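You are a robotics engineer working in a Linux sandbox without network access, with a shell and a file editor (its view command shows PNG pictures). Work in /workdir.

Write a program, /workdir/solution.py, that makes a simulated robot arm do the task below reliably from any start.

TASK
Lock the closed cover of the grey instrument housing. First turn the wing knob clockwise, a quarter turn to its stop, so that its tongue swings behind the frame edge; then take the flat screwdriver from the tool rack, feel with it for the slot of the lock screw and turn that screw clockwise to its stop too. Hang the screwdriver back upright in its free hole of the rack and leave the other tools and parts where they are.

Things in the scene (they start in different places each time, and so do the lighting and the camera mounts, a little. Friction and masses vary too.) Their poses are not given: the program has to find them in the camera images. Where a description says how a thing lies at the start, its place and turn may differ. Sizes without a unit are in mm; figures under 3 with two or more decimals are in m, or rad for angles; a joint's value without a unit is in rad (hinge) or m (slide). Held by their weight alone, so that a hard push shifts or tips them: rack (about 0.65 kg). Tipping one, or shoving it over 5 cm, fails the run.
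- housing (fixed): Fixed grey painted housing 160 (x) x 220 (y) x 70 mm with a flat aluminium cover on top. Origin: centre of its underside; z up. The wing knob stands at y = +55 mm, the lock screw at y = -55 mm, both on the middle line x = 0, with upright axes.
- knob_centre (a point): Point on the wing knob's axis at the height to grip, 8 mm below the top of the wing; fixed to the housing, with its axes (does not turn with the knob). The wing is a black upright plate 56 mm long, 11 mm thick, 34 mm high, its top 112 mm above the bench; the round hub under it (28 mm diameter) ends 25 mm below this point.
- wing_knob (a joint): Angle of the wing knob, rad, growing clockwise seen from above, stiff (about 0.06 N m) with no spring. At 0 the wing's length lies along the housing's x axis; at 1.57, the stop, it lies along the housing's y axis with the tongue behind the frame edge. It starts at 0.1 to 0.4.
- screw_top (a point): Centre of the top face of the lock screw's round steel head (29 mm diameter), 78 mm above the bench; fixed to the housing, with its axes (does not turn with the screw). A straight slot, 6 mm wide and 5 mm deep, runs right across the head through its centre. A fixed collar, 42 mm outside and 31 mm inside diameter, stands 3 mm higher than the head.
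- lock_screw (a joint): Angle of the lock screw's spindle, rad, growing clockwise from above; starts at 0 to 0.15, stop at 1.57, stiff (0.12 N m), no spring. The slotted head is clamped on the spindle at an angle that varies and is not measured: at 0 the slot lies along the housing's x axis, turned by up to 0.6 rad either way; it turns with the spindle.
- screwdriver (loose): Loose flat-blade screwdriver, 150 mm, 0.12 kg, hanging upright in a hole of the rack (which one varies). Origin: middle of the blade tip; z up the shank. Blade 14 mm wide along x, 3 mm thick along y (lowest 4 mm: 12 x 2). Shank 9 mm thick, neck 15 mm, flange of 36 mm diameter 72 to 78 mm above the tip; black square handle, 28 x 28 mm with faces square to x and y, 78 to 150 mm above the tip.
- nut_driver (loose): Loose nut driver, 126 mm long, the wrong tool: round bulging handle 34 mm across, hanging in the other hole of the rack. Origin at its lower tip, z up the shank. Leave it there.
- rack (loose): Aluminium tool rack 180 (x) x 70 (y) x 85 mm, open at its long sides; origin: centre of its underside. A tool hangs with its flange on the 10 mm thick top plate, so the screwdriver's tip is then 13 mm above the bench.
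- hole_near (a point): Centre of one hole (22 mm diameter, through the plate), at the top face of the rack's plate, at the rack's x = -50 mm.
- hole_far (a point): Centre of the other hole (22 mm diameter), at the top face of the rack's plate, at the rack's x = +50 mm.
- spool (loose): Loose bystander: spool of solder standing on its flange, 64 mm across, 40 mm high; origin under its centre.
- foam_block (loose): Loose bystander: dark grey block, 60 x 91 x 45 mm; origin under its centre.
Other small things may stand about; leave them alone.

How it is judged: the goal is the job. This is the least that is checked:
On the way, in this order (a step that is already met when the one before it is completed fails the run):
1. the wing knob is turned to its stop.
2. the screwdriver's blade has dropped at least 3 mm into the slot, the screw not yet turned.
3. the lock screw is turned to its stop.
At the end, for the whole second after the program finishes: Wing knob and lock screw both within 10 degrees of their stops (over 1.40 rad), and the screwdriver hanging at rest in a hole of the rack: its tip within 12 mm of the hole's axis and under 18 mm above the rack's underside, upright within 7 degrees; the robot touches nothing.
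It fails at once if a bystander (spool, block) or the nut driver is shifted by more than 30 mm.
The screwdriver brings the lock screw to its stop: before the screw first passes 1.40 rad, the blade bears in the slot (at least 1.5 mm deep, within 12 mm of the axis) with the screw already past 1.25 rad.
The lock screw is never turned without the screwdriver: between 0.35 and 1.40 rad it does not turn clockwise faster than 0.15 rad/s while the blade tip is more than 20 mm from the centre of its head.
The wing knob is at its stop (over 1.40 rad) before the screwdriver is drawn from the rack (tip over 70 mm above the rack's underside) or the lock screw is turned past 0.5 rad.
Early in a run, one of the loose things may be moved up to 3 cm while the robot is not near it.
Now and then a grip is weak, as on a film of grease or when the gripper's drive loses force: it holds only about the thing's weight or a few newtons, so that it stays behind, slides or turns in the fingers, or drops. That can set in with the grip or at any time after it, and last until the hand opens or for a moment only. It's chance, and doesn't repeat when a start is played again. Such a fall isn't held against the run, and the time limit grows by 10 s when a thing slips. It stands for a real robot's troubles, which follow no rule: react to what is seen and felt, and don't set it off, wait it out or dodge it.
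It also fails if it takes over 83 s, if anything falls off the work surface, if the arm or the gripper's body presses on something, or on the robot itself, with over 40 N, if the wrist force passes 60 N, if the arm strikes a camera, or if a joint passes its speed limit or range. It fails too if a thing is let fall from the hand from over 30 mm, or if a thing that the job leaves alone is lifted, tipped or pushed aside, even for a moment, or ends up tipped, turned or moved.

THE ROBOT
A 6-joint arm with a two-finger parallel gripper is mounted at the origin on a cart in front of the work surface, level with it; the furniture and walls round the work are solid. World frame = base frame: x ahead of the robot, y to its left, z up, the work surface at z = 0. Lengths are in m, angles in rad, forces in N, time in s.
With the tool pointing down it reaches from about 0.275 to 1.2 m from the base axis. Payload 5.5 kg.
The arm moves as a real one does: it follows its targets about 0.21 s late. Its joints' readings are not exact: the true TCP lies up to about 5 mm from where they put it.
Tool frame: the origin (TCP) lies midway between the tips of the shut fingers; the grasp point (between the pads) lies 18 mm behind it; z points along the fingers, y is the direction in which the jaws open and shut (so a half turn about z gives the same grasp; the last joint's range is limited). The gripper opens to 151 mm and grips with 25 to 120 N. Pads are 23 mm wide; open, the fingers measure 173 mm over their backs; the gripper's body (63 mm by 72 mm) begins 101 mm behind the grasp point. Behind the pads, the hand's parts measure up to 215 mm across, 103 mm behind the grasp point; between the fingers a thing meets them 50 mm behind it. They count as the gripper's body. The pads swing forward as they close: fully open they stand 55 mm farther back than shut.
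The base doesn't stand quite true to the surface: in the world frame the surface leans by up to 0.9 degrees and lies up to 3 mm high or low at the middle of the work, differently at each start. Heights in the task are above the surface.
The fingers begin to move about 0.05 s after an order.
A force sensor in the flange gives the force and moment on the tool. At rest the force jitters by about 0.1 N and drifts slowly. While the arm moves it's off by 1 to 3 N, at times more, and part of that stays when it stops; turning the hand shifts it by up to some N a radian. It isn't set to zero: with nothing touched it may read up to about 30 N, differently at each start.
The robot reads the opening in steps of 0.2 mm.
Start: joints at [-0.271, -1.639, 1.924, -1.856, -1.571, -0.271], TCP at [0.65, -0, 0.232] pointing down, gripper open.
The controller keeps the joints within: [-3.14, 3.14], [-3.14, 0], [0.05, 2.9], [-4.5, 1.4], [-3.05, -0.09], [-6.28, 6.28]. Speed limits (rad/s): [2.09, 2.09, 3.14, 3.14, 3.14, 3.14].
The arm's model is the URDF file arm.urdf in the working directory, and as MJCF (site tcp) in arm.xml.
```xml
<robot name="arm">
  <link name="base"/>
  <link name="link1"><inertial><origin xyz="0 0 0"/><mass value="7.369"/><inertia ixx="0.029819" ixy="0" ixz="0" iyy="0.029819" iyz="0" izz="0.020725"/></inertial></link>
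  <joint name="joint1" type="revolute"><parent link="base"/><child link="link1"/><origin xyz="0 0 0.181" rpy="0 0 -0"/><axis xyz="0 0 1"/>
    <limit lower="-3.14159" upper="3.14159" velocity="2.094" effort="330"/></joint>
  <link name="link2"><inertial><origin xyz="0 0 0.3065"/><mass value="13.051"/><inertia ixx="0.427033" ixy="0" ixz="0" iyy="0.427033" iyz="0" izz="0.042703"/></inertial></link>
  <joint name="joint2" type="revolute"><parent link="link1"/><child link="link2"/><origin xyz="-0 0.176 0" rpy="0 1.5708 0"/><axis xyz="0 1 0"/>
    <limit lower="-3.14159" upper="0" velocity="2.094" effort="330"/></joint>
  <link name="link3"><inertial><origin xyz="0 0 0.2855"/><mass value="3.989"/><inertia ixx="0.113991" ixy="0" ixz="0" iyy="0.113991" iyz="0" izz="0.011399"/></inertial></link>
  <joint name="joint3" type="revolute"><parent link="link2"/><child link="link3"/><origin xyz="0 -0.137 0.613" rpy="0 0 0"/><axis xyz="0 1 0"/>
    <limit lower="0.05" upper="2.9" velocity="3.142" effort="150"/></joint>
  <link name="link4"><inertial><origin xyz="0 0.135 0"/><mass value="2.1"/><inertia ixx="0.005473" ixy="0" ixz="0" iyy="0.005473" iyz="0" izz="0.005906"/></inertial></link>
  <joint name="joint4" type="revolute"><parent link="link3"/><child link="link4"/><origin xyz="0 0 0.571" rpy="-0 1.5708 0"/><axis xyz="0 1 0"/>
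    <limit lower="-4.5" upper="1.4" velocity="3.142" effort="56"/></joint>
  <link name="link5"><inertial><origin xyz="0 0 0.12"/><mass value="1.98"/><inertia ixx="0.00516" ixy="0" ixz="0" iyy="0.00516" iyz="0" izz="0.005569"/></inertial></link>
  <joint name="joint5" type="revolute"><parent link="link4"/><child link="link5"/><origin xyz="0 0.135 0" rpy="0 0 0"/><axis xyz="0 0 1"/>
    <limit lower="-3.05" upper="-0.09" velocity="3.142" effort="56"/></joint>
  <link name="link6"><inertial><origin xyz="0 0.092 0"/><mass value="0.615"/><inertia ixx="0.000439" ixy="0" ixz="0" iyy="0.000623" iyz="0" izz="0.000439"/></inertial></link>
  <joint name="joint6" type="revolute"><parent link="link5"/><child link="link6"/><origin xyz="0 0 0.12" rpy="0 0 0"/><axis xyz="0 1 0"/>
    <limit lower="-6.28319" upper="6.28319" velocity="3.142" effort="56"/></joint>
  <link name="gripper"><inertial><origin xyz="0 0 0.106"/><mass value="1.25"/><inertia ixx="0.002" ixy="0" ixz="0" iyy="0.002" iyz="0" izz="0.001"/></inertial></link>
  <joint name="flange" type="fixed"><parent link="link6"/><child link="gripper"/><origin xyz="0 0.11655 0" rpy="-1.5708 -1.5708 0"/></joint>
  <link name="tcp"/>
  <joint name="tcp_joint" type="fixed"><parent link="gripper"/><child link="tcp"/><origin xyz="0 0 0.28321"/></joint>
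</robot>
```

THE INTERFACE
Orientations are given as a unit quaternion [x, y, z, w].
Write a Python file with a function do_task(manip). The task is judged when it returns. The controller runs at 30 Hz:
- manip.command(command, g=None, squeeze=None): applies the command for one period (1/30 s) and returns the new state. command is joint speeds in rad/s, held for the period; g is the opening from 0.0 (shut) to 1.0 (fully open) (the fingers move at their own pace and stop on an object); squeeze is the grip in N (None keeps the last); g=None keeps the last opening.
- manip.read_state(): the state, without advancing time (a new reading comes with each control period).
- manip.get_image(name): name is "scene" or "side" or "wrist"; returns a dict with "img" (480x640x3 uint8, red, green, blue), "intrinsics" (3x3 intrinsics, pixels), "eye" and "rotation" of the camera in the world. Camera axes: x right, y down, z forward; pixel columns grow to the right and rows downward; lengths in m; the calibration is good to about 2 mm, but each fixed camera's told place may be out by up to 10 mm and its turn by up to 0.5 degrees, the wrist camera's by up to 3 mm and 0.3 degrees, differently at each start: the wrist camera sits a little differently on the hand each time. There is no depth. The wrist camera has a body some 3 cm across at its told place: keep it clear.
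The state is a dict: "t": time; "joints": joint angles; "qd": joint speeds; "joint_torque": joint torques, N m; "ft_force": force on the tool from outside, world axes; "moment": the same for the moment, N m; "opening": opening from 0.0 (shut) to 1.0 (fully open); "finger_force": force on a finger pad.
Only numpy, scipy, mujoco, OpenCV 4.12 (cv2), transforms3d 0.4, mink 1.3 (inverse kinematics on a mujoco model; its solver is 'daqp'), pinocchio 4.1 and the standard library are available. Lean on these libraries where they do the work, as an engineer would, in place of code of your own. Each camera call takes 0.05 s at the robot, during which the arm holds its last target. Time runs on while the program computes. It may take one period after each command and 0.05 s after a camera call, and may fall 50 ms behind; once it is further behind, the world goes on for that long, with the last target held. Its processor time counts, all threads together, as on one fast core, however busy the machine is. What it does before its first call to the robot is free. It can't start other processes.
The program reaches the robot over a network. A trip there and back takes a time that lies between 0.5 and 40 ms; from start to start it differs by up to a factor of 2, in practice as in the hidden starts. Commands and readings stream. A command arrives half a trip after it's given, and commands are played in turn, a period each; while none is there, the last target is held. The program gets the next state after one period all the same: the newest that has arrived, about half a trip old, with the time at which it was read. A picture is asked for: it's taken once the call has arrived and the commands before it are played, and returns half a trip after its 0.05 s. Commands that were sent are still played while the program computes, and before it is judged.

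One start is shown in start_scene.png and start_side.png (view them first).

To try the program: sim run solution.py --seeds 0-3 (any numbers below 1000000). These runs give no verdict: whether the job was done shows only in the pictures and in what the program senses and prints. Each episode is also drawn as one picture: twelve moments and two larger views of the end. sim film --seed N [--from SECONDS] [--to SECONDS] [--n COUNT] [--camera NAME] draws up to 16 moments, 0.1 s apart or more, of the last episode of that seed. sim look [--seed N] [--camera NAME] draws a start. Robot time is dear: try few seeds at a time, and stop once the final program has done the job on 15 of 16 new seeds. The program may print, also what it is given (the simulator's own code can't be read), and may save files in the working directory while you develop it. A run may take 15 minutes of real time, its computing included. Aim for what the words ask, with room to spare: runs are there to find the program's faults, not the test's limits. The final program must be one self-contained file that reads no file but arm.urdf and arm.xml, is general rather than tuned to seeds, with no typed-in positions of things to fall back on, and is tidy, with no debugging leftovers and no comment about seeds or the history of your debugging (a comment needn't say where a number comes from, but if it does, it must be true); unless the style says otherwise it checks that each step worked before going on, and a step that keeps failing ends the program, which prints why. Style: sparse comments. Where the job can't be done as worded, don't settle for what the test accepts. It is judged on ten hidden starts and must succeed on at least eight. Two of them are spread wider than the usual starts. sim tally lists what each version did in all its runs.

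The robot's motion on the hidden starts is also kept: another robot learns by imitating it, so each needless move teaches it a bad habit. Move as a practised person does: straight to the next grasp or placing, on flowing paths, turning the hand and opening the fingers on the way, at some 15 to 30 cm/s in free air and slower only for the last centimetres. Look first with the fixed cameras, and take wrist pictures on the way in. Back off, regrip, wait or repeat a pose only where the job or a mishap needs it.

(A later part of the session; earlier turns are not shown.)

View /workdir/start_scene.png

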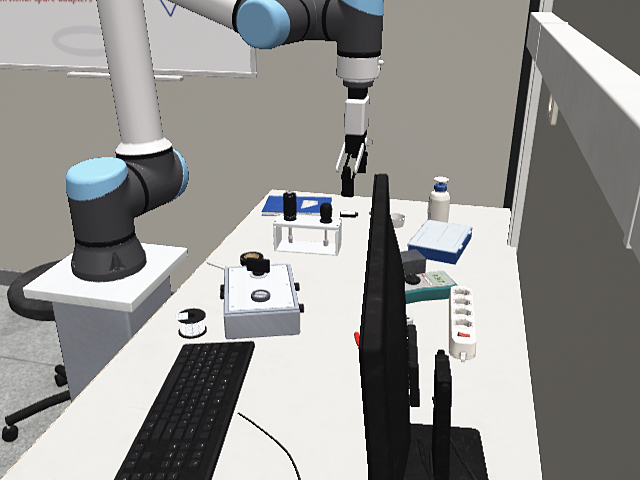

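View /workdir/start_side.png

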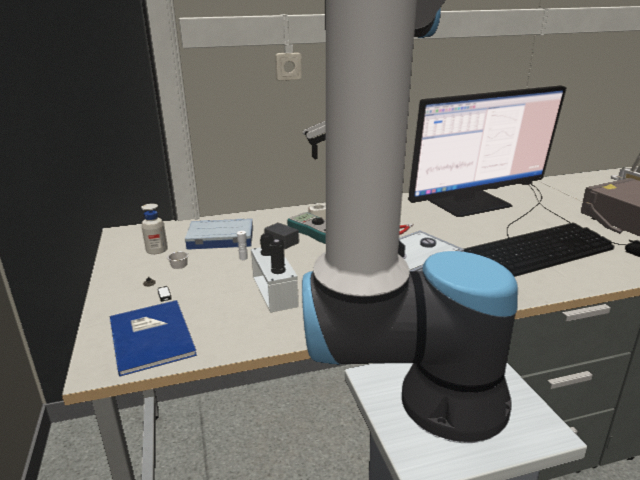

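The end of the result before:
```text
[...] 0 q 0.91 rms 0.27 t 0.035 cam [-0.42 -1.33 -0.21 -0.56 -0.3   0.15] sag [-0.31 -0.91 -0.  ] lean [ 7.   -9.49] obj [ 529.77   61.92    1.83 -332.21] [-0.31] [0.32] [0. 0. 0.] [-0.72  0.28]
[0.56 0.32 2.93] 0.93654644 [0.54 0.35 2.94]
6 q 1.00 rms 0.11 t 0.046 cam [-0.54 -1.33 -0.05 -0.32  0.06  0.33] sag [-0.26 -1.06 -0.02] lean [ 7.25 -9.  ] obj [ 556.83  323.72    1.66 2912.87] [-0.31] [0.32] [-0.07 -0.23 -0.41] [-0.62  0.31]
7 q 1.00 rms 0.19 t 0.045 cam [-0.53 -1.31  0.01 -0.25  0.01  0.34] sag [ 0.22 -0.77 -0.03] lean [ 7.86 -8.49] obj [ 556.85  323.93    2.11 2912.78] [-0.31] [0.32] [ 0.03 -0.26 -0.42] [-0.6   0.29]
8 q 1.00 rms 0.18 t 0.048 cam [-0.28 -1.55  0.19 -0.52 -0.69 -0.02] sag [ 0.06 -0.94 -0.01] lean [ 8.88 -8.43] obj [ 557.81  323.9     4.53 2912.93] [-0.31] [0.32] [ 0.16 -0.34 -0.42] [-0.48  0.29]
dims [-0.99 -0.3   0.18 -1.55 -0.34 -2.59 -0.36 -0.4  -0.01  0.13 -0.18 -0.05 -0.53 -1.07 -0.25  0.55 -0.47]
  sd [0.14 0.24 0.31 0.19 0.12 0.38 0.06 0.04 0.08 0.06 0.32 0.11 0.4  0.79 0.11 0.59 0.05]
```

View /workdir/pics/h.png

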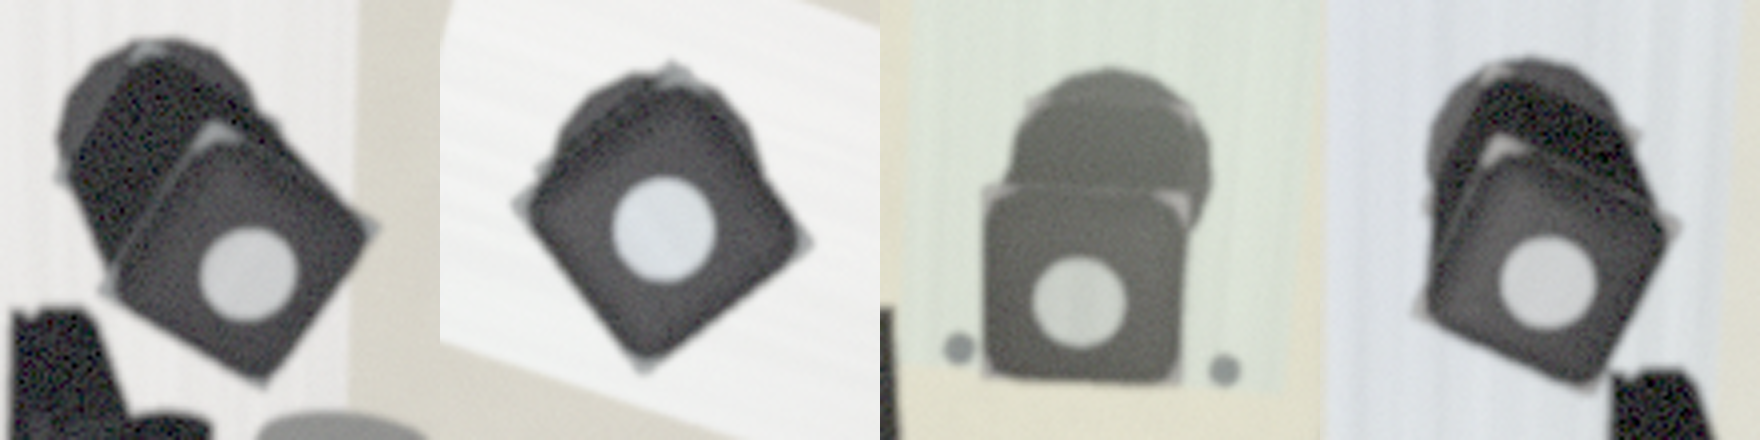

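```bash
cd /workdir; cat > solution.py <<'E'
"""Lock the housing's cover: turn the wing knob, then the lock screw with the screwdriver from the rack."""
from types import SimpleNamespace

import cv2
import mujoco
import numpy as np
from scipy.ndimage import map_coordinates
from scipy.spatial.transform import Rotation

cv2.setNumThreads(1)

DT = 1 / 30
FULL_OPENING = 0.151
JOINT_SPEED = 0.85 * np.array([2.09, 2.09, 3.14, 3.14, 3.14, 3.14])
DOWNWARD = np.diag([1.0, -1.0, -1.0])

# The housing's frame is put on the knob's axis, the rack's on the screwdriver's hole with x towards the other hole.
SCREW = np.array([0, -0.11, 0])
SCREW_TOP = 0.078
PLATE_TOP = 0.085
HANGING_TIP = 0.013
KNOB_GRIP = 0.089
HANDLE_GRIP = 0.091


class Failure(Exception):
    pass


# Geometry

def turn(vector):
    return cv2.Rodrigues(np.array(vector, float))[0]


def rot_z(angle):
    return turn([0, 0, angle])


def wrap(angle, period):
    return (angle + period / 2) % period - period / 2


def ease(s):
    return s ** 3 * (10 - 15 * s + 6 * s * s)


def lattice(xs, ys, zs):
    return np.stack(np.meshgrid(xs, ys, zs, indexing="ij"), -1).reshape(-1, 3).astype(float)


def ring(x, y, z, radius, n):
    a = np.arange(n) * 2 * np.pi / n
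    return np.c_[x + radius * np.cos(a), y + radius * np.sin(a), np.full(n, z)]


def box(length, width, *heights):
    return lattice([-length / 2, length / 2], [-width / 2, width / 2], heights)


def drum(radius, *heights):
    return np.concatenate([ring(0, 0, z, radius, 24) for z in heights])


def place(poses, points):
    """The points at each of many (x, y, yaw) poses."""
    c, s = np.cos(poses[:, 2:]), np.sin(poses[:, 2:])
    x, y, z = points.T
    return np.stack([poses[:, :1] + c * x - s * y, poses[:, 1:2] + s * x + c * y, 0 * c + z], -1)


def standing(pose, lean, points):
    return pose[:3] + points @ (turn([*lean, 0]) @ rot_z(pose[3])).T


def outward(a, b):
    d = b - a
    return np.c_[d[:, 1], -d[:, 0]] / np.maximum(np.hypot(*d.T), 1e-9)[:, None]


# Finding things: patterns of points, each group with the range of tones it should show

BLACK, NOT_BLACK, GREY, BRIGHT = (-1, 0.25), (0.35, 9), (0.1, 0.65), (0.75, 9)
COVER_PATTERN = [
    (BLACK, lattice([0], [0], [0.080, 0.090, 0.100, 0.109])),
    (BRIGHT, ring(0, 0, 0.071, 0.037, 12)),
    (GREY, ring(0, 0, 0.080, 0.019, 12) + SCREW),
    (BRIGHT, ring(0, 0, 0.071, 0.036, 12) + SCREW),
    (BRIGHT, lattice([-0.062, 0.062], np.linspace(-0.145, 0.035, 6), [0.071])),
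]
HOUSING_FROM_SIDE = COVER_PATTERN + [(GREY, lattice(np.linspace(-0.06, 0.06, 5), [-0.165], [0.01, 0.055]))]
HOUSING_FROM_ABOVE = COVER_PATTERN + [
    (BLACK, ring(0, 0, 0.078, 0.011, 8)),
    (GREY, lattice([-0.073, 0.073], np.linspace(-0.145, 0.035, 6), [0.070])),
]
RACK_FROM_SIDE = [
    (BLACK, lattice([0], [0], [0.088, 0.103, 0.118, 0.133, 0.146])),
    (NOT_BLACK, np.r_[ring(0, 0, 0.085, 0.029, 8), ring(0, 0, 0.13, 0.029, 8)]),
    (BLACK, np.r_[ring(0, 0, 0.090, 0.012, 6), ring(0, 0, 0.142, 0.010, 6)]),
    (BLACK, np.r_[ring(0.1, 0, 0.090, 0.012, 6), ring(0.1, 0, 0.12, 0.010, 6)]),
    (NOT_BLACK, np.r_[ring(0.1, 0, 0.085, 0.029, 8), ring(0.1, 0, 0.155, 0.008, 4)]),
    (BRIGHT, lattice([-0.03, 0.03, 0.05, 0.07, 0.13], [-0.022, 0, 0.022], [PLATE_TOP])),
]
RACK_FROM_ABOVE = [
    ((-1, 0.35), ring(0, 0, 0.163, 0.0105, 8)),
    ((0.55, 9), ring(0, 0, 0.163, 0.003, 5)),
    ((-1, 0.35), ring(0, 0, 0.09, 0.013, 8)),
    ((-1, 0.35), ring(0.1, 0, 0.09, 0.013, 8)),
    (BRIGHT, lattice([-0.028, 0.03, 0.05, 0.07], [-0.028, 0.028], [PLATE_TOP])),
    ((-1, 0.65), lattice([-0.037, -0.035, 0.135, 0.137], [-0.025, -0.023, 0.023, 0.025], [PLATE_TOP])),
]
WING_TURN = lattice([-0.024, -0.018, 0.018, 0.024], [-0.003, 0, 0.003], [0.108]), box(0.048, 0.028, 0.108), np.pi
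SLOT_TURN = (lattice(np.linspace(-0.011, 0.011, 9), [-0.002, 0, 0.002], [SCREW_TOP]),
             lattice([-0.007, 0, 0.007], [-0.007, 0.007], [SCREW_TOP]), np.pi)
HANDLE_TURN = np.r_[box(0.022, 0.022, 0.158), box(0.025, 0.025, 0.158)], ring(0, 0, 0.158, 0.0165, 4), np.pi / 2


class View:
    def __init__(self, shot):
        self.rgb = shot["img"]
        K = np.array(shot["intrinsics"], float)
        self.focal, self.centre = K.diagonal()[:2], K[:2, 2]
        self.eye = np.array(shot["eye"], float)
        self.R = Rotation.from_quat(shot["rotation"]).as_matrix()
        r, g, b = cv2.split(self.rgb)
        value = cv2.max(cv2.max(r, g), b).astype(np.float32)
        black, white = np.percentile(value[::8, ::8], [3, 90]).astype(np.float32)
        self.tone = (value - black) / (white - black)
        self.light = (value / white) ** 2
        self.clear = np.zeros(value.shape, np.uint8)
        self.clear[4:-4, 4:-4] = 1

    def project(self, points):
        c = (points - self.eye) @ self.R
        return c[..., :2] / np.maximum(c[..., 2:], 1e-3) * self.focal + self.centre

    def hide(self, points):
        cv2.fillConvexPoly(self.clear, cv2.convexHull(self.project(points).astype(np.int32)), 0)

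    def read(self, image, uv):
        u, v = np.moveaxis(np.rint(uv).astype(int), -1, 0)
        return image[v.clip(0, image.shape[0] - 1), u.clip(0, image.shape[1] - 1)]

    def likeness(self, poses, pattern):
        score = 0
        for (low, high), points in pattern:
            uv = self.project(place(poses, points))
            tone = self.read(self.tone, uv)
            match = np.clip(np.minimum(tone - low, high - tone) / 0.1 + 1, 0, 1)
            score = score + np.where(self.read(self.clear, uv), match, 0.5).mean(1)
        return score / len(pattern)

    def search(self, pattern, centre, reach, step, pause=lambda: None):
        """Best (x, y, yaw) of a pattern, and its score. Its first two groups do not depend on the yaw."""
        def best(poses, groups, count):
            scores = []
            for chunk in np.array_split(poses, 1 + len(poses) * sum(len(p) for _, p in groups) // 150000):
                scores.append(self.likeness(chunk, groups))
                pause()
            return poses[np.argsort(-np.concatenate(scores))[:count]]

        span = np.arange(-reach, reach, step)
        poses = lattice(centre[0] + span, centre[1] + span, [0])
        poses = best(best(poses, pattern[:1], len(poses) // 4), pattern[:2], 40)
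        poses = (poses[:, None] + lattice([0], [0], np.arange(-np.pi, np.pi, 0.1))).reshape(-1, 3)
        for size, count in ((0.003, 6), (0.0015, 2), (0.0007, 1)):
            d = np.arange(-2, 3) * size
            poses = (best(poses, pattern, count)[:, None] + lattice(d, d, 12 * d)).reshape(-1, 3)
        scores = self.likeness(poses, pattern)
        return poses[scores >= scores.max() - 0.005].mean(0), scores.max()

    def best_turn(self, base, dark, light, period):
        """Yaw about the point base at which the dark points are darkest against the light ones."""
        turns = np.arange(-period / 2, period / 2, 0.02)
        poses = np.c_[np.zeros((len(turns), 2)), turns]
        dark, light = (self.read(self.tone, self.project(base + place(poses, p))).clip(0, 0.7).mean(1) for p in (dark, light))
        weight = np.exp((light - dark) * 30)
        return np.angle(weight @ np.exp(2j * np.pi * turns / period)) * period / (2 * np.pi)


# Measuring things: convex parts as (shade against the background, layer, points). Parts of a layer hide each other's edges.

DARK, LIGHT, UNSEEN = 1, -1, 0
COVER = box(0.1355, 0.1957, 0.070) + SCREW / 2
WING = box(0.0546, 0.0106, 0.078, 0.1097)
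HUB = drum(0.0137, 0.072, 0.079)
COLLAR = drum(0.0206, 0.070, 0.081) + SCREW
SLOT = box(0.024, 0.006, SCREW_TOP)
SLOT_ENDS = box(0.028, 0.002, SCREW_TOP)
PLATE_SCREWS = [ring(x, y, PLATE_TOP + 0.0005, 0.0031, 10) for x in (-0.036, 0.136) for y in (-0.024, 0.024)]
FLANGE = drum(0.0178, 0.072, 0.078)
HANDLE = box(0.025, 0.025, 0.078, 0.140)
BAND = box(0.0282, 0.0282, 0.1445)
CAP = drum(0.00605, 0.1507)


def housing_parts(s):
    slot = rot_z(s.slot[0]).T
    parts = [(LIGHT, 0, COVER), (DARK, 1, WING @ rot_z(s.wing[0]).T), (DARK, 1, HUB), (DARK, 2, COLLAR),
             (DARK, 3, SLOT @ slot + SCREW), (UNSEEN, 3, SLOT_ENDS @ slot + SCREW)]
    return parts, standing(s.housing, s.lean, np.concatenate([p[2] for p in parts]))


def rack_parts(s):
    parts = [(DARK, 0, p) for p in PLATE_SCREWS]
    return parts, standing(s.rack, s.lean, np.concatenate(PLATE_SCREWS))


DRIVER_PARTS = [(DARK, 0, FLANGE), (UNSEEN, 0, HANDLE), (DARK, 0, BAND), (LIGHT, 1, CAP)]
DRIVER_POINTS = np.concatenate([p[2] for p in DRIVER_PARTS])


def hanging_parts(s):
    parts, points = rack_parts(s)
    driver = DRIVER_POINTS @ rot_z(s.hanging[2]).T + [*s.hanging[:2], HANGING_TIP]
    return parts + DRIVER_PARTS, np.r_[points, standing(s.rack, s.lean, driver)]


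class Estimate:
    """Kalman filter over the poses of the things and the wrist camera's errors, fed with outlines in wrist pictures."""

    SPREAD = dict(
        mount=[0.002] * 3 + [0.003] * 3, lens=[0.003, 0.01], shake=[0.0002] * 3 + [0.0005] * 3, lean=[0.01] * 2,
        housing=[0.02, 0.02, 0.006, 0.2], wing=[0.3], slot=[0.3],
        rack=[0.02, 0.02, 0.004, 0.2], hanging=[0.0015, 0.0015, 0.3],
    )

    def __init__(self):
        ends = np.cumsum([len(v) for v in self.SPREAD.values()])
        self.index = {k: slice(end - len(v), end) for (k, v), end in zip(self.SPREAD.items(), ends)}
        self.x = np.zeros(ends[-1])
        self.cov = np.diag(np.concatenate(list(self.SPREAD.values())) ** 2)

    def __getattr__(self, name):
        return self.x[self.index[name]].copy()

    def reset(self, name, value, scale=1):
        i = self.index[name]
        self.x[i] = value
        self.cov[i, :] = self.cov[:, i] = 0
        self.cov[i, i] = np.diag(np.square(np.multiply(self.SPREAD[name], scale)))

    def pixels(self, view, model, x):
        s = SimpleNamespace(**{k: x[i] for k, i in self.index.items()})
        parts, points = model(s)
        error = s.mount + s.shake
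        c = ((points - view.eye) @ view.R - error[:3]) @ turn(error[3:])
        n = c[:, :2] / c[:, 2:]
        return parts, n * (1 + s.lens[0] + s.lens[1] * (n * n).sum(1, keepdims=True)) * view.focal + view.centre

    def fit(self, view, model, pause, enough=0.6):
        """Take in a picture if enough of the model's outline is found in it."""
        self.reset("shake", 0, 1 + view.speed / 0.03)
        x, prior = self.x.copy(), np.linalg.inv(self.cov)
        parts, uv = self.pixels(view, model, x)
        slope = np.stack([self.pixels(view, model, x + d)[1] - uv for d in np.eye(len(x)) * 1e-6], -1) / 1e-6
        for reach in (8, 5, 3, 2):
            pause()
            mix, normal = outline(view, parts, uv)
            seen, found = find_edges(view, mix @ uv, normal, reach)
            J = np.einsum("na,nak->nk", normal, np.tensordot(mix, slope, 1))
            for _ in range(3):
                r = ((seen - mix @ uv) * normal).sum(1)
                weighted = J.T * (found / (1 + (r / (0.2 * reach)) ** 2) / 0.6 ** 2)
                information = prior + weighted @ J
                x = x + np.linalg.solve(information, weighted @ r + prior @ (self.x - x))
                uv = self.pixels(view, model, x)[1]
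        share = (found & (abs(r) < 1)).sum() / max(len(r), 12)
        if share >= enough:
            self.x, self.cov = x, np.linalg.inv(information)
        return share if share >= enough else 0


def outline(view, parts, uv):
    """Visible outline samples, as weights on the corners uv, and their normals from dark to light."""
    start, hulls, rows = 0, [], []
    for k, (shade, layer, points) in enumerate(parts):
        hull = start + cv2.convexHull(uv[start:start + len(points)].astype(np.float32), returnPoints=False)[:, 0]
        after = np.roll(hull, -1)
        hulls.append((layer, hull, after))
        start += len(points)
        if shade != UNSEEN:
            counts = np.clip(np.hypot(*(uv[after] - uv[hull]).T) / 4, 1, 20).astype(int)
            rows += [(i, j, 0.1 + 0.8 * (m + 0.5) / n, shade, layer, k) for i, j, n in zip(hull, after, counts) for m in range(n)]
    i, j, t, shade, layer, part = map(np.array, zip(*rows))
    mix = np.zeros((len(t), len(uv)))
    mix[np.arange(len(t)), i], mix[np.arange(len(t)), j] = 1 - t, t
    at = mix @ uv
    keep = view.read(view.clear, at) > 0
    for k, (own_layer, hull, after) in enumerate(hulls):
        sides = outward(uv[hull], uv[after])
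        keep &= (layer != own_layer) | (part == k) | ((at @ sides.T - (uv[hull] * sides).sum(1)).max(1) > 1.5)
    return mix[keep], (outward(uv[i], uv[j]) * shade[:, None])[keep]


def find_edges(view, at, normal, reach):
    steps = np.arange(-reach - 1, reach + 1.1, 0.5)
    line = at[:, None] + steps[:, None] * normal[:, None]
    profile = map_coordinates(view.light, [line[..., 1], line[..., 0]], order=1, mode="nearest")
    rise = profile[:, 4:] - profile[:, :-4]
    peak = rise[:, 1:-1].argmax(1) + 1
    a, b, c = (rise[np.arange(len(peak)), peak + d] for d in (-1, 0, 1))
    shift = steps[peak + 2] + np.clip(0.25 * (a - c) / np.minimum(a - 2 * b + c, -1e-6), -0.5, 0.5)
    return at + shift[:, None] * normal, (b > 0.04) & (b >= a) & (b >= c)


# Moving

def hand_rotation(pose):
    return turn([*pose[4:], 0]) @ rot_z(pose[3]) @ DOWNWARD


class Arm:
    """Moves a point of the hand by overlapping smooth strokes. A pose is (x, y, z, yaw, lean about x, lean about y)."""

    def __init__(self, manip):
        self.model = mujoco.MjModel.from_xml_path("arm.xml")
        self.data = mujoco.MjData(self.model)
        self.manip = manip
        self.state = manip.read_state()
        self.q = np.array(self.state["joints"])
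        p, R = self.fk(self.q)
        self.pose = np.r_[p, np.arctan2(R[1, 0], R[0, 0]), 0, 0]
        self.point = np.zeros(3)
        self.strokes = []
        self.g = self.squeeze = None
        self.loads = []

    def fk(self, q):
        self.data.qpos[:] = q
        mujoco.mj_kinematics(self.model, self.data)
        return self.data.site_xpos[0].copy(), self.data.site_xmat[0].reshape(3, 3).copy()

    def ik(self, pose, q):
        rotation, J = hand_rotation(pose), np.zeros((6, 6))
        for _ in range(2):
            p, R = self.fk(q)
            mujoco.mj_comPos(self.model, self.data)
            mujoco.mj_jacSite(self.model, self.data, J[:3], J[3:], 0)
            error = np.r_[pose[:3] - rotation @ self.point - p, Rotation.from_matrix(rotation @ R.T).as_rotvec()]
            q = q + np.linalg.solve(J, error)
        return q

    def position(self):
        p, R = self.fk(self.state["joints"])
        return p + R @ self.point

    def yaw(self):
        R = self.fk(self.state["joints"])[1]
        return self.pose[3] + wrap(np.arctan2(R[1, 0], R[0, 0]) - self.pose[3], 2 * np.pi)

    def width(self):
        return self.state["opening"] * FULL_OPENING

    def load(self, periods=2):
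        """Force and moment, averaged over the last periods."""
        return np.mean(self.loads[-periods:], 0)

    def guide(self, point):
        self.pose[:3] += hand_rotation(self.pose) @ (point - self.point)
        self.point = point

    def fingers(self, width, squeeze=None):
        self.g, self.squeeze = width / FULL_OPENING, squeeze

    def goal(self):
        return self.pose + sum(change * (1 - ease(k / n)) for change, k, n in self.strokes)

    def aim(self, pose, seconds):
        self.strokes.append((pose - self.goal(), 0, max(1, round(seconds / DT))))

    def time_left(self):
        return max([n - k for _, k, n in self.strokes], default=0) * DT

    def tick(self):
        self.pose = self.pose + sum(change * (ease((k + 1) / n) - ease(k / n)) for change, k, n in self.strokes)
        self.strokes = [(change, k + 1, n) for change, k, n in self.strokes if k + 1 < n]
        speed = (self.ik(self.pose, self.q) - self.q) / DT
        speed /= max(1, np.max(abs(speed) / JOINT_SPEED))
        self.q = self.q + speed * DT
        self.state = self.manip.command(speed, self.g, self.squeeze)
        self.loads.append(np.r_[self.state["ft_force"], self.state["moment"]])

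    def run(self, seconds):
        for _ in range(round(seconds / DT)):
            self.tick()

    def finish(self, early=0.0):
        self.run(self.time_left() - early)

    def close(self, squeeze):
        self.fingers(0, squeeze)
        widths = []
        while len(widths) < 60 and (len(widths) < 8 or widths[-4] - widths[-1] > 0.0003):
            self.tick()
            widths.append(self.width())
        return widths[-1]


# The job

def raised(pose, height):
    return pose + np.r_[turn([*pose[4:], 0])[:, 2] * height, 0, 0, 0]


def travel_time(a, b):
    return max(0.35 + np.linalg.norm(b[:3] - a[:3]) / 0.25, 0.3 + abs(b[3] - a[3]) / 1.6)


class Job:
    def __init__(self, manip):
        self.manip, self.arm, self.est = manip, Arm(manip), Estimate()
        self.scene, self.side, wrist = (View(manip.get_image(name)) for name in ("scene", "side", "wrist"))
        p, R = self.arm.fk(self.arm.q)
        self.hand_in_camera = wrist.R.T @ (p - wrist.eye), wrist.R.T @ R
        self.first = self.with_hand(wrist)

    def with_hand(self, view):
        p, R = self.hand_in_camera
        view.tcp, view.hand = view.eye + view.R @ p, view.R @ R
        half = self.arm.width() / 2
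        back = 0.0793 - np.sqrt(0.0793 ** 2 - half ** 2)
        for side in (-1, 1):
            finger = np.r_[lattice([-0.014, 0.014], [half - 0.002, half + 0.014], [0.002 - back, -0.04 - back]),
                           lattice([-0.02, 0.02], [half + 0.045], [-0.045 - back]),
                           lattice([-0.02, 0.02], [0.012, 0.05], [-0.125])]
            view.hide(view.tcp + finger * [1, side, 1] @ view.hand.T)
        view.hide(view.tcp + box(0.03, 0.1, -0.128, -0.19) @ view.hand.T)
        view.speed = np.linalg.norm(self.arm.pose[:3] - self.arm.position()) / 0.21 + abs(self.arm.pose[3] - self.arm.yaw()) * 0.4
        return view

    def look(self):
        return self.with_hand(View(self.manip.get_image("wrist")))

    def at(self, base, point, yaw):
        return np.r_[standing(base, self.est.lean, np.array(point)), yaw, self.est.lean]

    def find_housing(self):
        middle = self.arm.pose[:2]
        self.housing_in_scene, score = self.scene.search(HOUSING_FROM_SIDE, middle, 0.45, 0.007)
        above, score_above = self.first.search(HOUSING_FROM_ABOVE, middle, 0.3, 0.006)
        print('coarse', self.housing_in_scene, score, above, score_above)
        if max(score, score_above) < 0.7:
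            raise Failure("the housing is not to be seen")
        return above if score_above > min(score, 0.88) else self.housing_in_scene

    def measure_wing(self, view):
        est = self.est
        est.reset("wing", wrap(view.best_turn(est.housing[:3], *WING_TURN) - est.housing[3] + 0.8, np.pi) - 0.8)
        return est.fit(view, housing_parts, self.arm.tick)

    def measure_housing(self, near):
        arm, est = self.arm, self.est
        for _ in range(4):
            view = self.look()
            (x, y, yaw), _ = view.search(HOUSING_FROM_ABOVE, near, 0.07, 0.003, arm.tick)
            est.reset("housing", [x, y, 0, yaw])
            est.reset("slot", wrap(view.best_turn(standing(est.housing, est.lean, SCREW), *SLOT_TURN) - yaw, np.pi))
            if self.measure_wing(view):
                return
        raise Failure("the wrist camera does not find the housing")

    def over_knob(self, height):
        return self.at(self.est.housing, [0, 0, height], self.est.housing[3] + self.est.wing[0])

    def twist(self, angle, stop_torque, lever, rest, press=None):
        """Turn clockwise until the stop is felt, which is expected after angle, giving way to side loads."""
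        arm = self.arm
        start, rate = arm.pose[3], 0
        while start - arm.pose[3] < angle + 0.45:
            load = arm.load() - rest
            if load[5] > stop_torque and start - arm.yaw() > angle - 0.3:
                return True
            rate = min(rate + 4 * DT, np.clip(4 * (angle - start + arm.pose[3]), 0.25, 1.3))
            arm.pose[3] -= rate * DT
            side = np.array([-load[4], load[3]]) / lever
            arm.pose[:2] += np.clip((side - side.clip(-1, 1)) * 0.0003, -0.01, 0.01) * DT
            if press:
                arm.pose[2] += np.clip((load[2] - press) * 0.0001, -0.003, 0.003) * DT
            arm.tick()
        return False

    def lock_knob(self):
        arm, est = self.arm, self.est
        x, y, yaw = self.find_housing()
        arm.fingers(0.042)
        hover = np.array([x, y, 0.165, yaw - 0.25, 0, 0])
        arm.aim(hover, max(1.1, travel_time(arm.pose, hover)))
        arm.finish(0.3)
        self.measure_housing([x, y])
        arm.aim(self.over_knob(0.125), 0.55)
        arm.run(0.25)
        arm.aim(self.over_knob(KNOB_GRIP), 0.7)
        arm.run(0.2)
        est.fit(self.look(), housing_parts, arm.tick)
        arm.aim(self.over_knob(KNOB_GRIP), 0.35)
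        arm.fingers(0.026)
        arm.finish()
        print('knob width', arm.close(40), arm.state['t'])
        felt = self.twist(np.pi / 2 + est.wing[0], 0.25, 0.265, arm.load(3))
        print('felt', felt, arm.yaw() - est.housing[3], arm.state['t'])
        arm.pose[3] = arm.yaw()
        arm.fingers(0.052)
        arm.run(0.15)
        arm.aim(raised(arm.pose, 0.12), 0.9)
        arm.run(0.3)
        self.measure_wing(self.look())

    def fetch_driver(self):
        arm, est = self.arm, self.est
        x, y, yaw = self.rack_near
        hover = np.r_[x, y, 0.225, wrap(yaw, np.pi), est.lean]
        seconds = travel_time(arm.pose, hover)
        arm.aim(np.r_[arm.goal()[:3], hover[3:]], 0.3 + abs(hover[3] - arm.pose[3]) / 1.7)
        arm.aim(hover, seconds)
        arm.finish(0.3)
        for _ in range(3):
            view = self.look()
            (x, y, yaw), score = view.search(RACK_FROM_ABOVE, self.rack_near, 0.15, 0.003, arm.tick)
            print('rack', x, y, yaw, score)
            z = est.housing[2] + np.cross([*est.lean, 0], [x, y, 0] - est.housing[:3])[2]
            est.reset("rack", [x, y, z, yaw])
            est.reset("hanging", [0, 0, wrap(view.best_turn([x, y, 0], *HANDLE_TURN) - yaw, np.pi / 2)])
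            if est.fit(view, hanging_parts, arm.tick):
                break
        def over(h):
            return self.at(est.rack, [*est.hanging[:2], h], wrap(est.rack[3], np.pi) + est.hanging[2])
        arm.aim(over(0.18), travel_time(arm.goal(), over(0.18)))
        arm.finish(0.25)
        arm.aim(over(HANGING_TIP + HANDLE_GRIP), 0.9)
        arm.run(0.35)
        est.fit(self.look(), hanging_parts, arm.tick)
        arm.aim(over(HANGING_TIP + HANDLE_GRIP), 0.4)
        arm.fingers(0.042)
        arm.finish(-0.1)
        print('handle width', arm.close(70), arm.state['t'])
        self.look()
        arm.guide(np.array([0, 0, HANDLE_GRIP]))
        arm.aim(raised(arm.pose, 0.125), 1.0)
        arm.run(0.5)
        self.look()
        arm.finish(0.3)

    def lock_screw(self):
        arm, est = self.arm, self.est
        def over(h):
            return self.at(est.housing, SCREW + [0, 0, SCREW_TOP + h], est.housing[3] + est.slot[0])
        arm.aim(over(0.06), travel_time(arm.goal(), over(0.06)))
        arm.run(0.8)
        self.look()
        arm.finish(0.45)
        arm.aim(over(0.006), 0.8)
        arm.finish(0.2)
        self.look()
        arm.finish(-0.3)
        rest = arm.load(4)
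        print('descend', arm.state['t'])
        while (arm.load() - rest)[2] < 3 and arm.pose[2] > over(-0.012)[2]:
            arm.pose = raised(arm.pose, -0.006 * DT)
            arm.tick()
        print('depth', over(0)[2] - arm.position()[2], arm.state['t'])
        arm.pose[2] = arm.position()[2]
        arm.run(0.3)
        self.look()
        y0 = arm.yaw()
        felt = self.twist(1.65, 0.35, 0.375, rest, 4)
        print('felt', felt, y0 - arm.yaw(), arm.state['t'])
        arm.pose[3] = arm.yaw()
        arm.aim(arm.pose + [0, 0, 0, 0.1, 0, 0], 0.3)
        arm.run(0.2)
        arm.aim(raised(arm.goal(), 0.065), 0.7)
        arm.finish(0.3)
        self.look()

    def hang_driver(self):
        arm, est = self.arm, self.est
        def over(h):
            return self.at(est.rack, [0, 0, h], arm.goal()[3])
        arm.aim(over(0.138), travel_time(arm.goal(), over(0.138)))
        arm.finish(0.4)
        arm.aim(over(0.095), 0.7)
        arm.finish(0.1)
        self.look()
        arm.aim(over(HANGING_TIP + 0.004), 1.0)
        arm.finish(-0.2)
        rest = arm.load(4)
        while (arm.load() - rest)[2] < 3 and arm.pose[2] > over(HANGING_TIP - 0.006)[2]:
            arm.pose = raised(arm.pose, -0.006 * DT)
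            arm.tick()
        print('seat', over(HANGING_TIP)[2] - arm.position()[2], arm.state['t'])
        arm.pose[2] = arm.position()[2]
        arm.fingers(0.05)
        arm.run(0.3)
        arm.aim(raised(arm.pose, 0.09), 0.8)
        arm.finish(-0.2)
        self.look()


def do_task(manip):
    job = Job(manip)
    job.rack_near, score = job.scene.search(RACK_FROM_SIDE, job.arm.pose[:2], 0.55, 0.007)
    print('rack coarse', job.rack_near, score)
    job.lock_knob()
    job.fetch_driver()
    job.lock_screw()
    job.hang_driver()
E
cat > dev/hook.py <<'E'

import pickle as _pk, traceback as _tb
np.set_printoptions(precision=4,suppress=True,linewidth=200)
_task=do_task
_rec=dict(log=[],shots=[],fits=[])
class _M:
    def __init__(s,m): s.m=m; s.t=0
    def read_state(s): return s.m.read_state()
    def command(s,*a):
        st=s.m.command(*a); s.t=st['t']; return st
    def get_image(s,n):
        im=s.m.get_image(n); _rec['shots'].append((s.t,n,im)); return im
_tick=Arm.tick
def _t(self):
    _tick(self); _rec['log'].append(np.r_[self.state['t'],self.pose,self.position(),self.yaw(),self.loads[-1],self.width(),self.state['finger_force'],self.state['joints']])
Arm.tick=_t
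_fit=Estimate.fit
def _f(self,view,model,*a,**k):
    r=_fit(self,view,model,*a,**k)
    parts,uv=self.pixels(view,model,self.x); mix,_=outline(view,parts,uv)
    n=[i for i,s in enumerate(_rec['shots']) if np.allclose(s[2]['eye'],view.eye,atol=1e-9,rtol=0)][-1]
    _rec['fits'].append((n,model.__name__,r,mix@uv,{k:self.x[i].copy() for k,i in self.index.items()},view.clear))
    return r
Estimate.fit=_f
def do_task(manip):
    try: _task(_M(manip))
    except Exception: _tb.print_exc(file=__import__('sys').stdout)
    finally:
        tag='%.5f'%_rec['shots'][0][2]['eye'][0]; print('tag',tag[2:])
        _pk.dump(_rec,open(f'data/r_{tag[2:]}.pkl','wb'))
E
cat > dev/go.sh <<'E'
cd /workdir; cat solution.py dev/hook.py $2 > dev/run.py; sim run dev/run.py --seeds $1
E
cat > dev/show.py <<'E'
import pickle,sys,numpy as np,cv2
np.set_printoptions(precision=2,suppress=True,linewidth=220)
d=pickle.load(open(f'/workdir/data/r_{sys.argv[1]}.pkl','rb'))
if sys.argv[2]=='log':
    L=np.array(d['log']);a,b=map(float,sys.argv[3:5]);st=int(sys.argv[5]) if len(sys.argv)>5 else 1
    for r in L[(L[:,0]>=a)&(L[:,0]<=b)][::st]:
        print('%.2f cmd %.1f %.1f %.1f %.3f | at %.1f %.1f %.1f %.3f | F %.1f %.1f %.1f M %.2f %.2f %.3f | w %.1f f %.0f'%(r[0],*r[1:4]*1e3,r[4],*r[7:10]*1e3,r[10],*r[11:17],r[17]*1e3,r[18]))
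else:
    for n,name,r,pts,s,_ in d['fits']:
        keys={'housing_parts':['mount','lean','housing','wing','slot'],'hanging_parts':['mount','lean','rack','hanging'],'rack_parts':['rack']}.get(name,[k for k in ('held','lying') if k in s])
        print(n,'%.2f'%d['shots'][n][0],name,'%.2f'%r,*[f'{k} {s[k]*1e3}' for k in keys])
    if sys.argv[2]=='pics':
        L=[]
        idx=list(map(int,sys.argv[3:])) or range(3,len(d['shots']))
        for i in idx:
            t,n,im=d['shots'][i];im=im['img'].copy()
            for k,name,r,pts,s,cl in d['fits']:
                if k==i:
                    for p in pts: cv2.circle(im,tuple(np.int32(p+.5)),1,(0,255,0) if r else (255,0,0),-1)
                    cv2.drawContours(im,cv2.findContours(cl,cv2.RETR_LIST,cv2.CHAIN_APPROX_NONE)[0],-1,(255,0,255),1)
            cv2.putText(im,'%d %.2f'%(i,t),(10,25),0,.8,(255,0,0),2);L.append(im)
        while len(L)%3: L.append(L[0]*0)
        cv2.imwrite('/workdir/pics/g.png',np.vstack([np.hstack(L[i:i+3]) for i in range(0,len(L),3)])[...,::-1])
E
sh dev/go.sh 0; python dev/show.py 88104 pics
```

View /workdir/pics/g.png

```text
seed 0: ran (26.87 s, 0.07 s of it while the program computed)
  peaks (forces smoothed over 0.04 s; joint_speed as a share of its limit): {'wrist_N': 49.53, 'joint_speed': 0.61}
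  printed:
    rack coarse [ 0.5236  0.405  -2.9856] 0.9450987
    coarse [ 0.596  -0.0482 -0.4194] 0.9654872 [ 0.601  -0.0754 -0.393 ] 0.81867415
    knob width 0.008740576923076924 2.725
    felt True -1.5845958460022715 4.525
    rack 0.5324680464611253 0.3481309112789808 -3.039912653589793 0.87983423
    handle width 0.026221730769230768 9.2833
    descend 13.2917
    depth 0.003295806533841511 15.0583
    felt False 2.049364443277213 19.0083
    seat -0.001533821645873925 24.2167
    tag 88104
seed 0 drawn, picture: /workdir/pics/film_12_0.png
1 run
3 1.02 housing_parts 0.98 mount [ 0.02 -0.13  0.45  0.12  0.46  0.15] lean [ 5.5  -1.64] housing [ 602.96  -76.25    4.21 -389.95] wing [-262.31] slot [47.62]
4 1.88 housing_parts 0.98 mount [-0.01 -0.17  0.5   0.06  0.69  0.23] lean [ 5.03 -3.55] housing [ 603.3   -76.17    4.77 -389.24] wing [-261.76] slot [49.72]
5 4.96 housing_parts 0.93 mount [-0.68 -0.68  0.4  -0.06  1.88  0.74] lean [ 2.67 -3.34] housing [ 604.06  -76.43    5.33 -389.6 ] wing [-1573.75] slot [49.45]
6 7.18 hanging_parts 1.00 mount [-0.72 -0.93  0.83 -0.93  2.73  1.02] lean [ 4.53 -2.31] rack [  534.73   347.3      8.41 -3030.64] hanging [  -0.6     1.09 -595.25]
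7 8.30 hanging_parts 1.00 mount [-0.7  -0.9   0.91 -0.91  3.12  1.14] lean [ 5.61 -2.09] rack [  534.66   347.51     8.67 -3030.6 ] hanging [  -0.65    1.06 -595.94]
```

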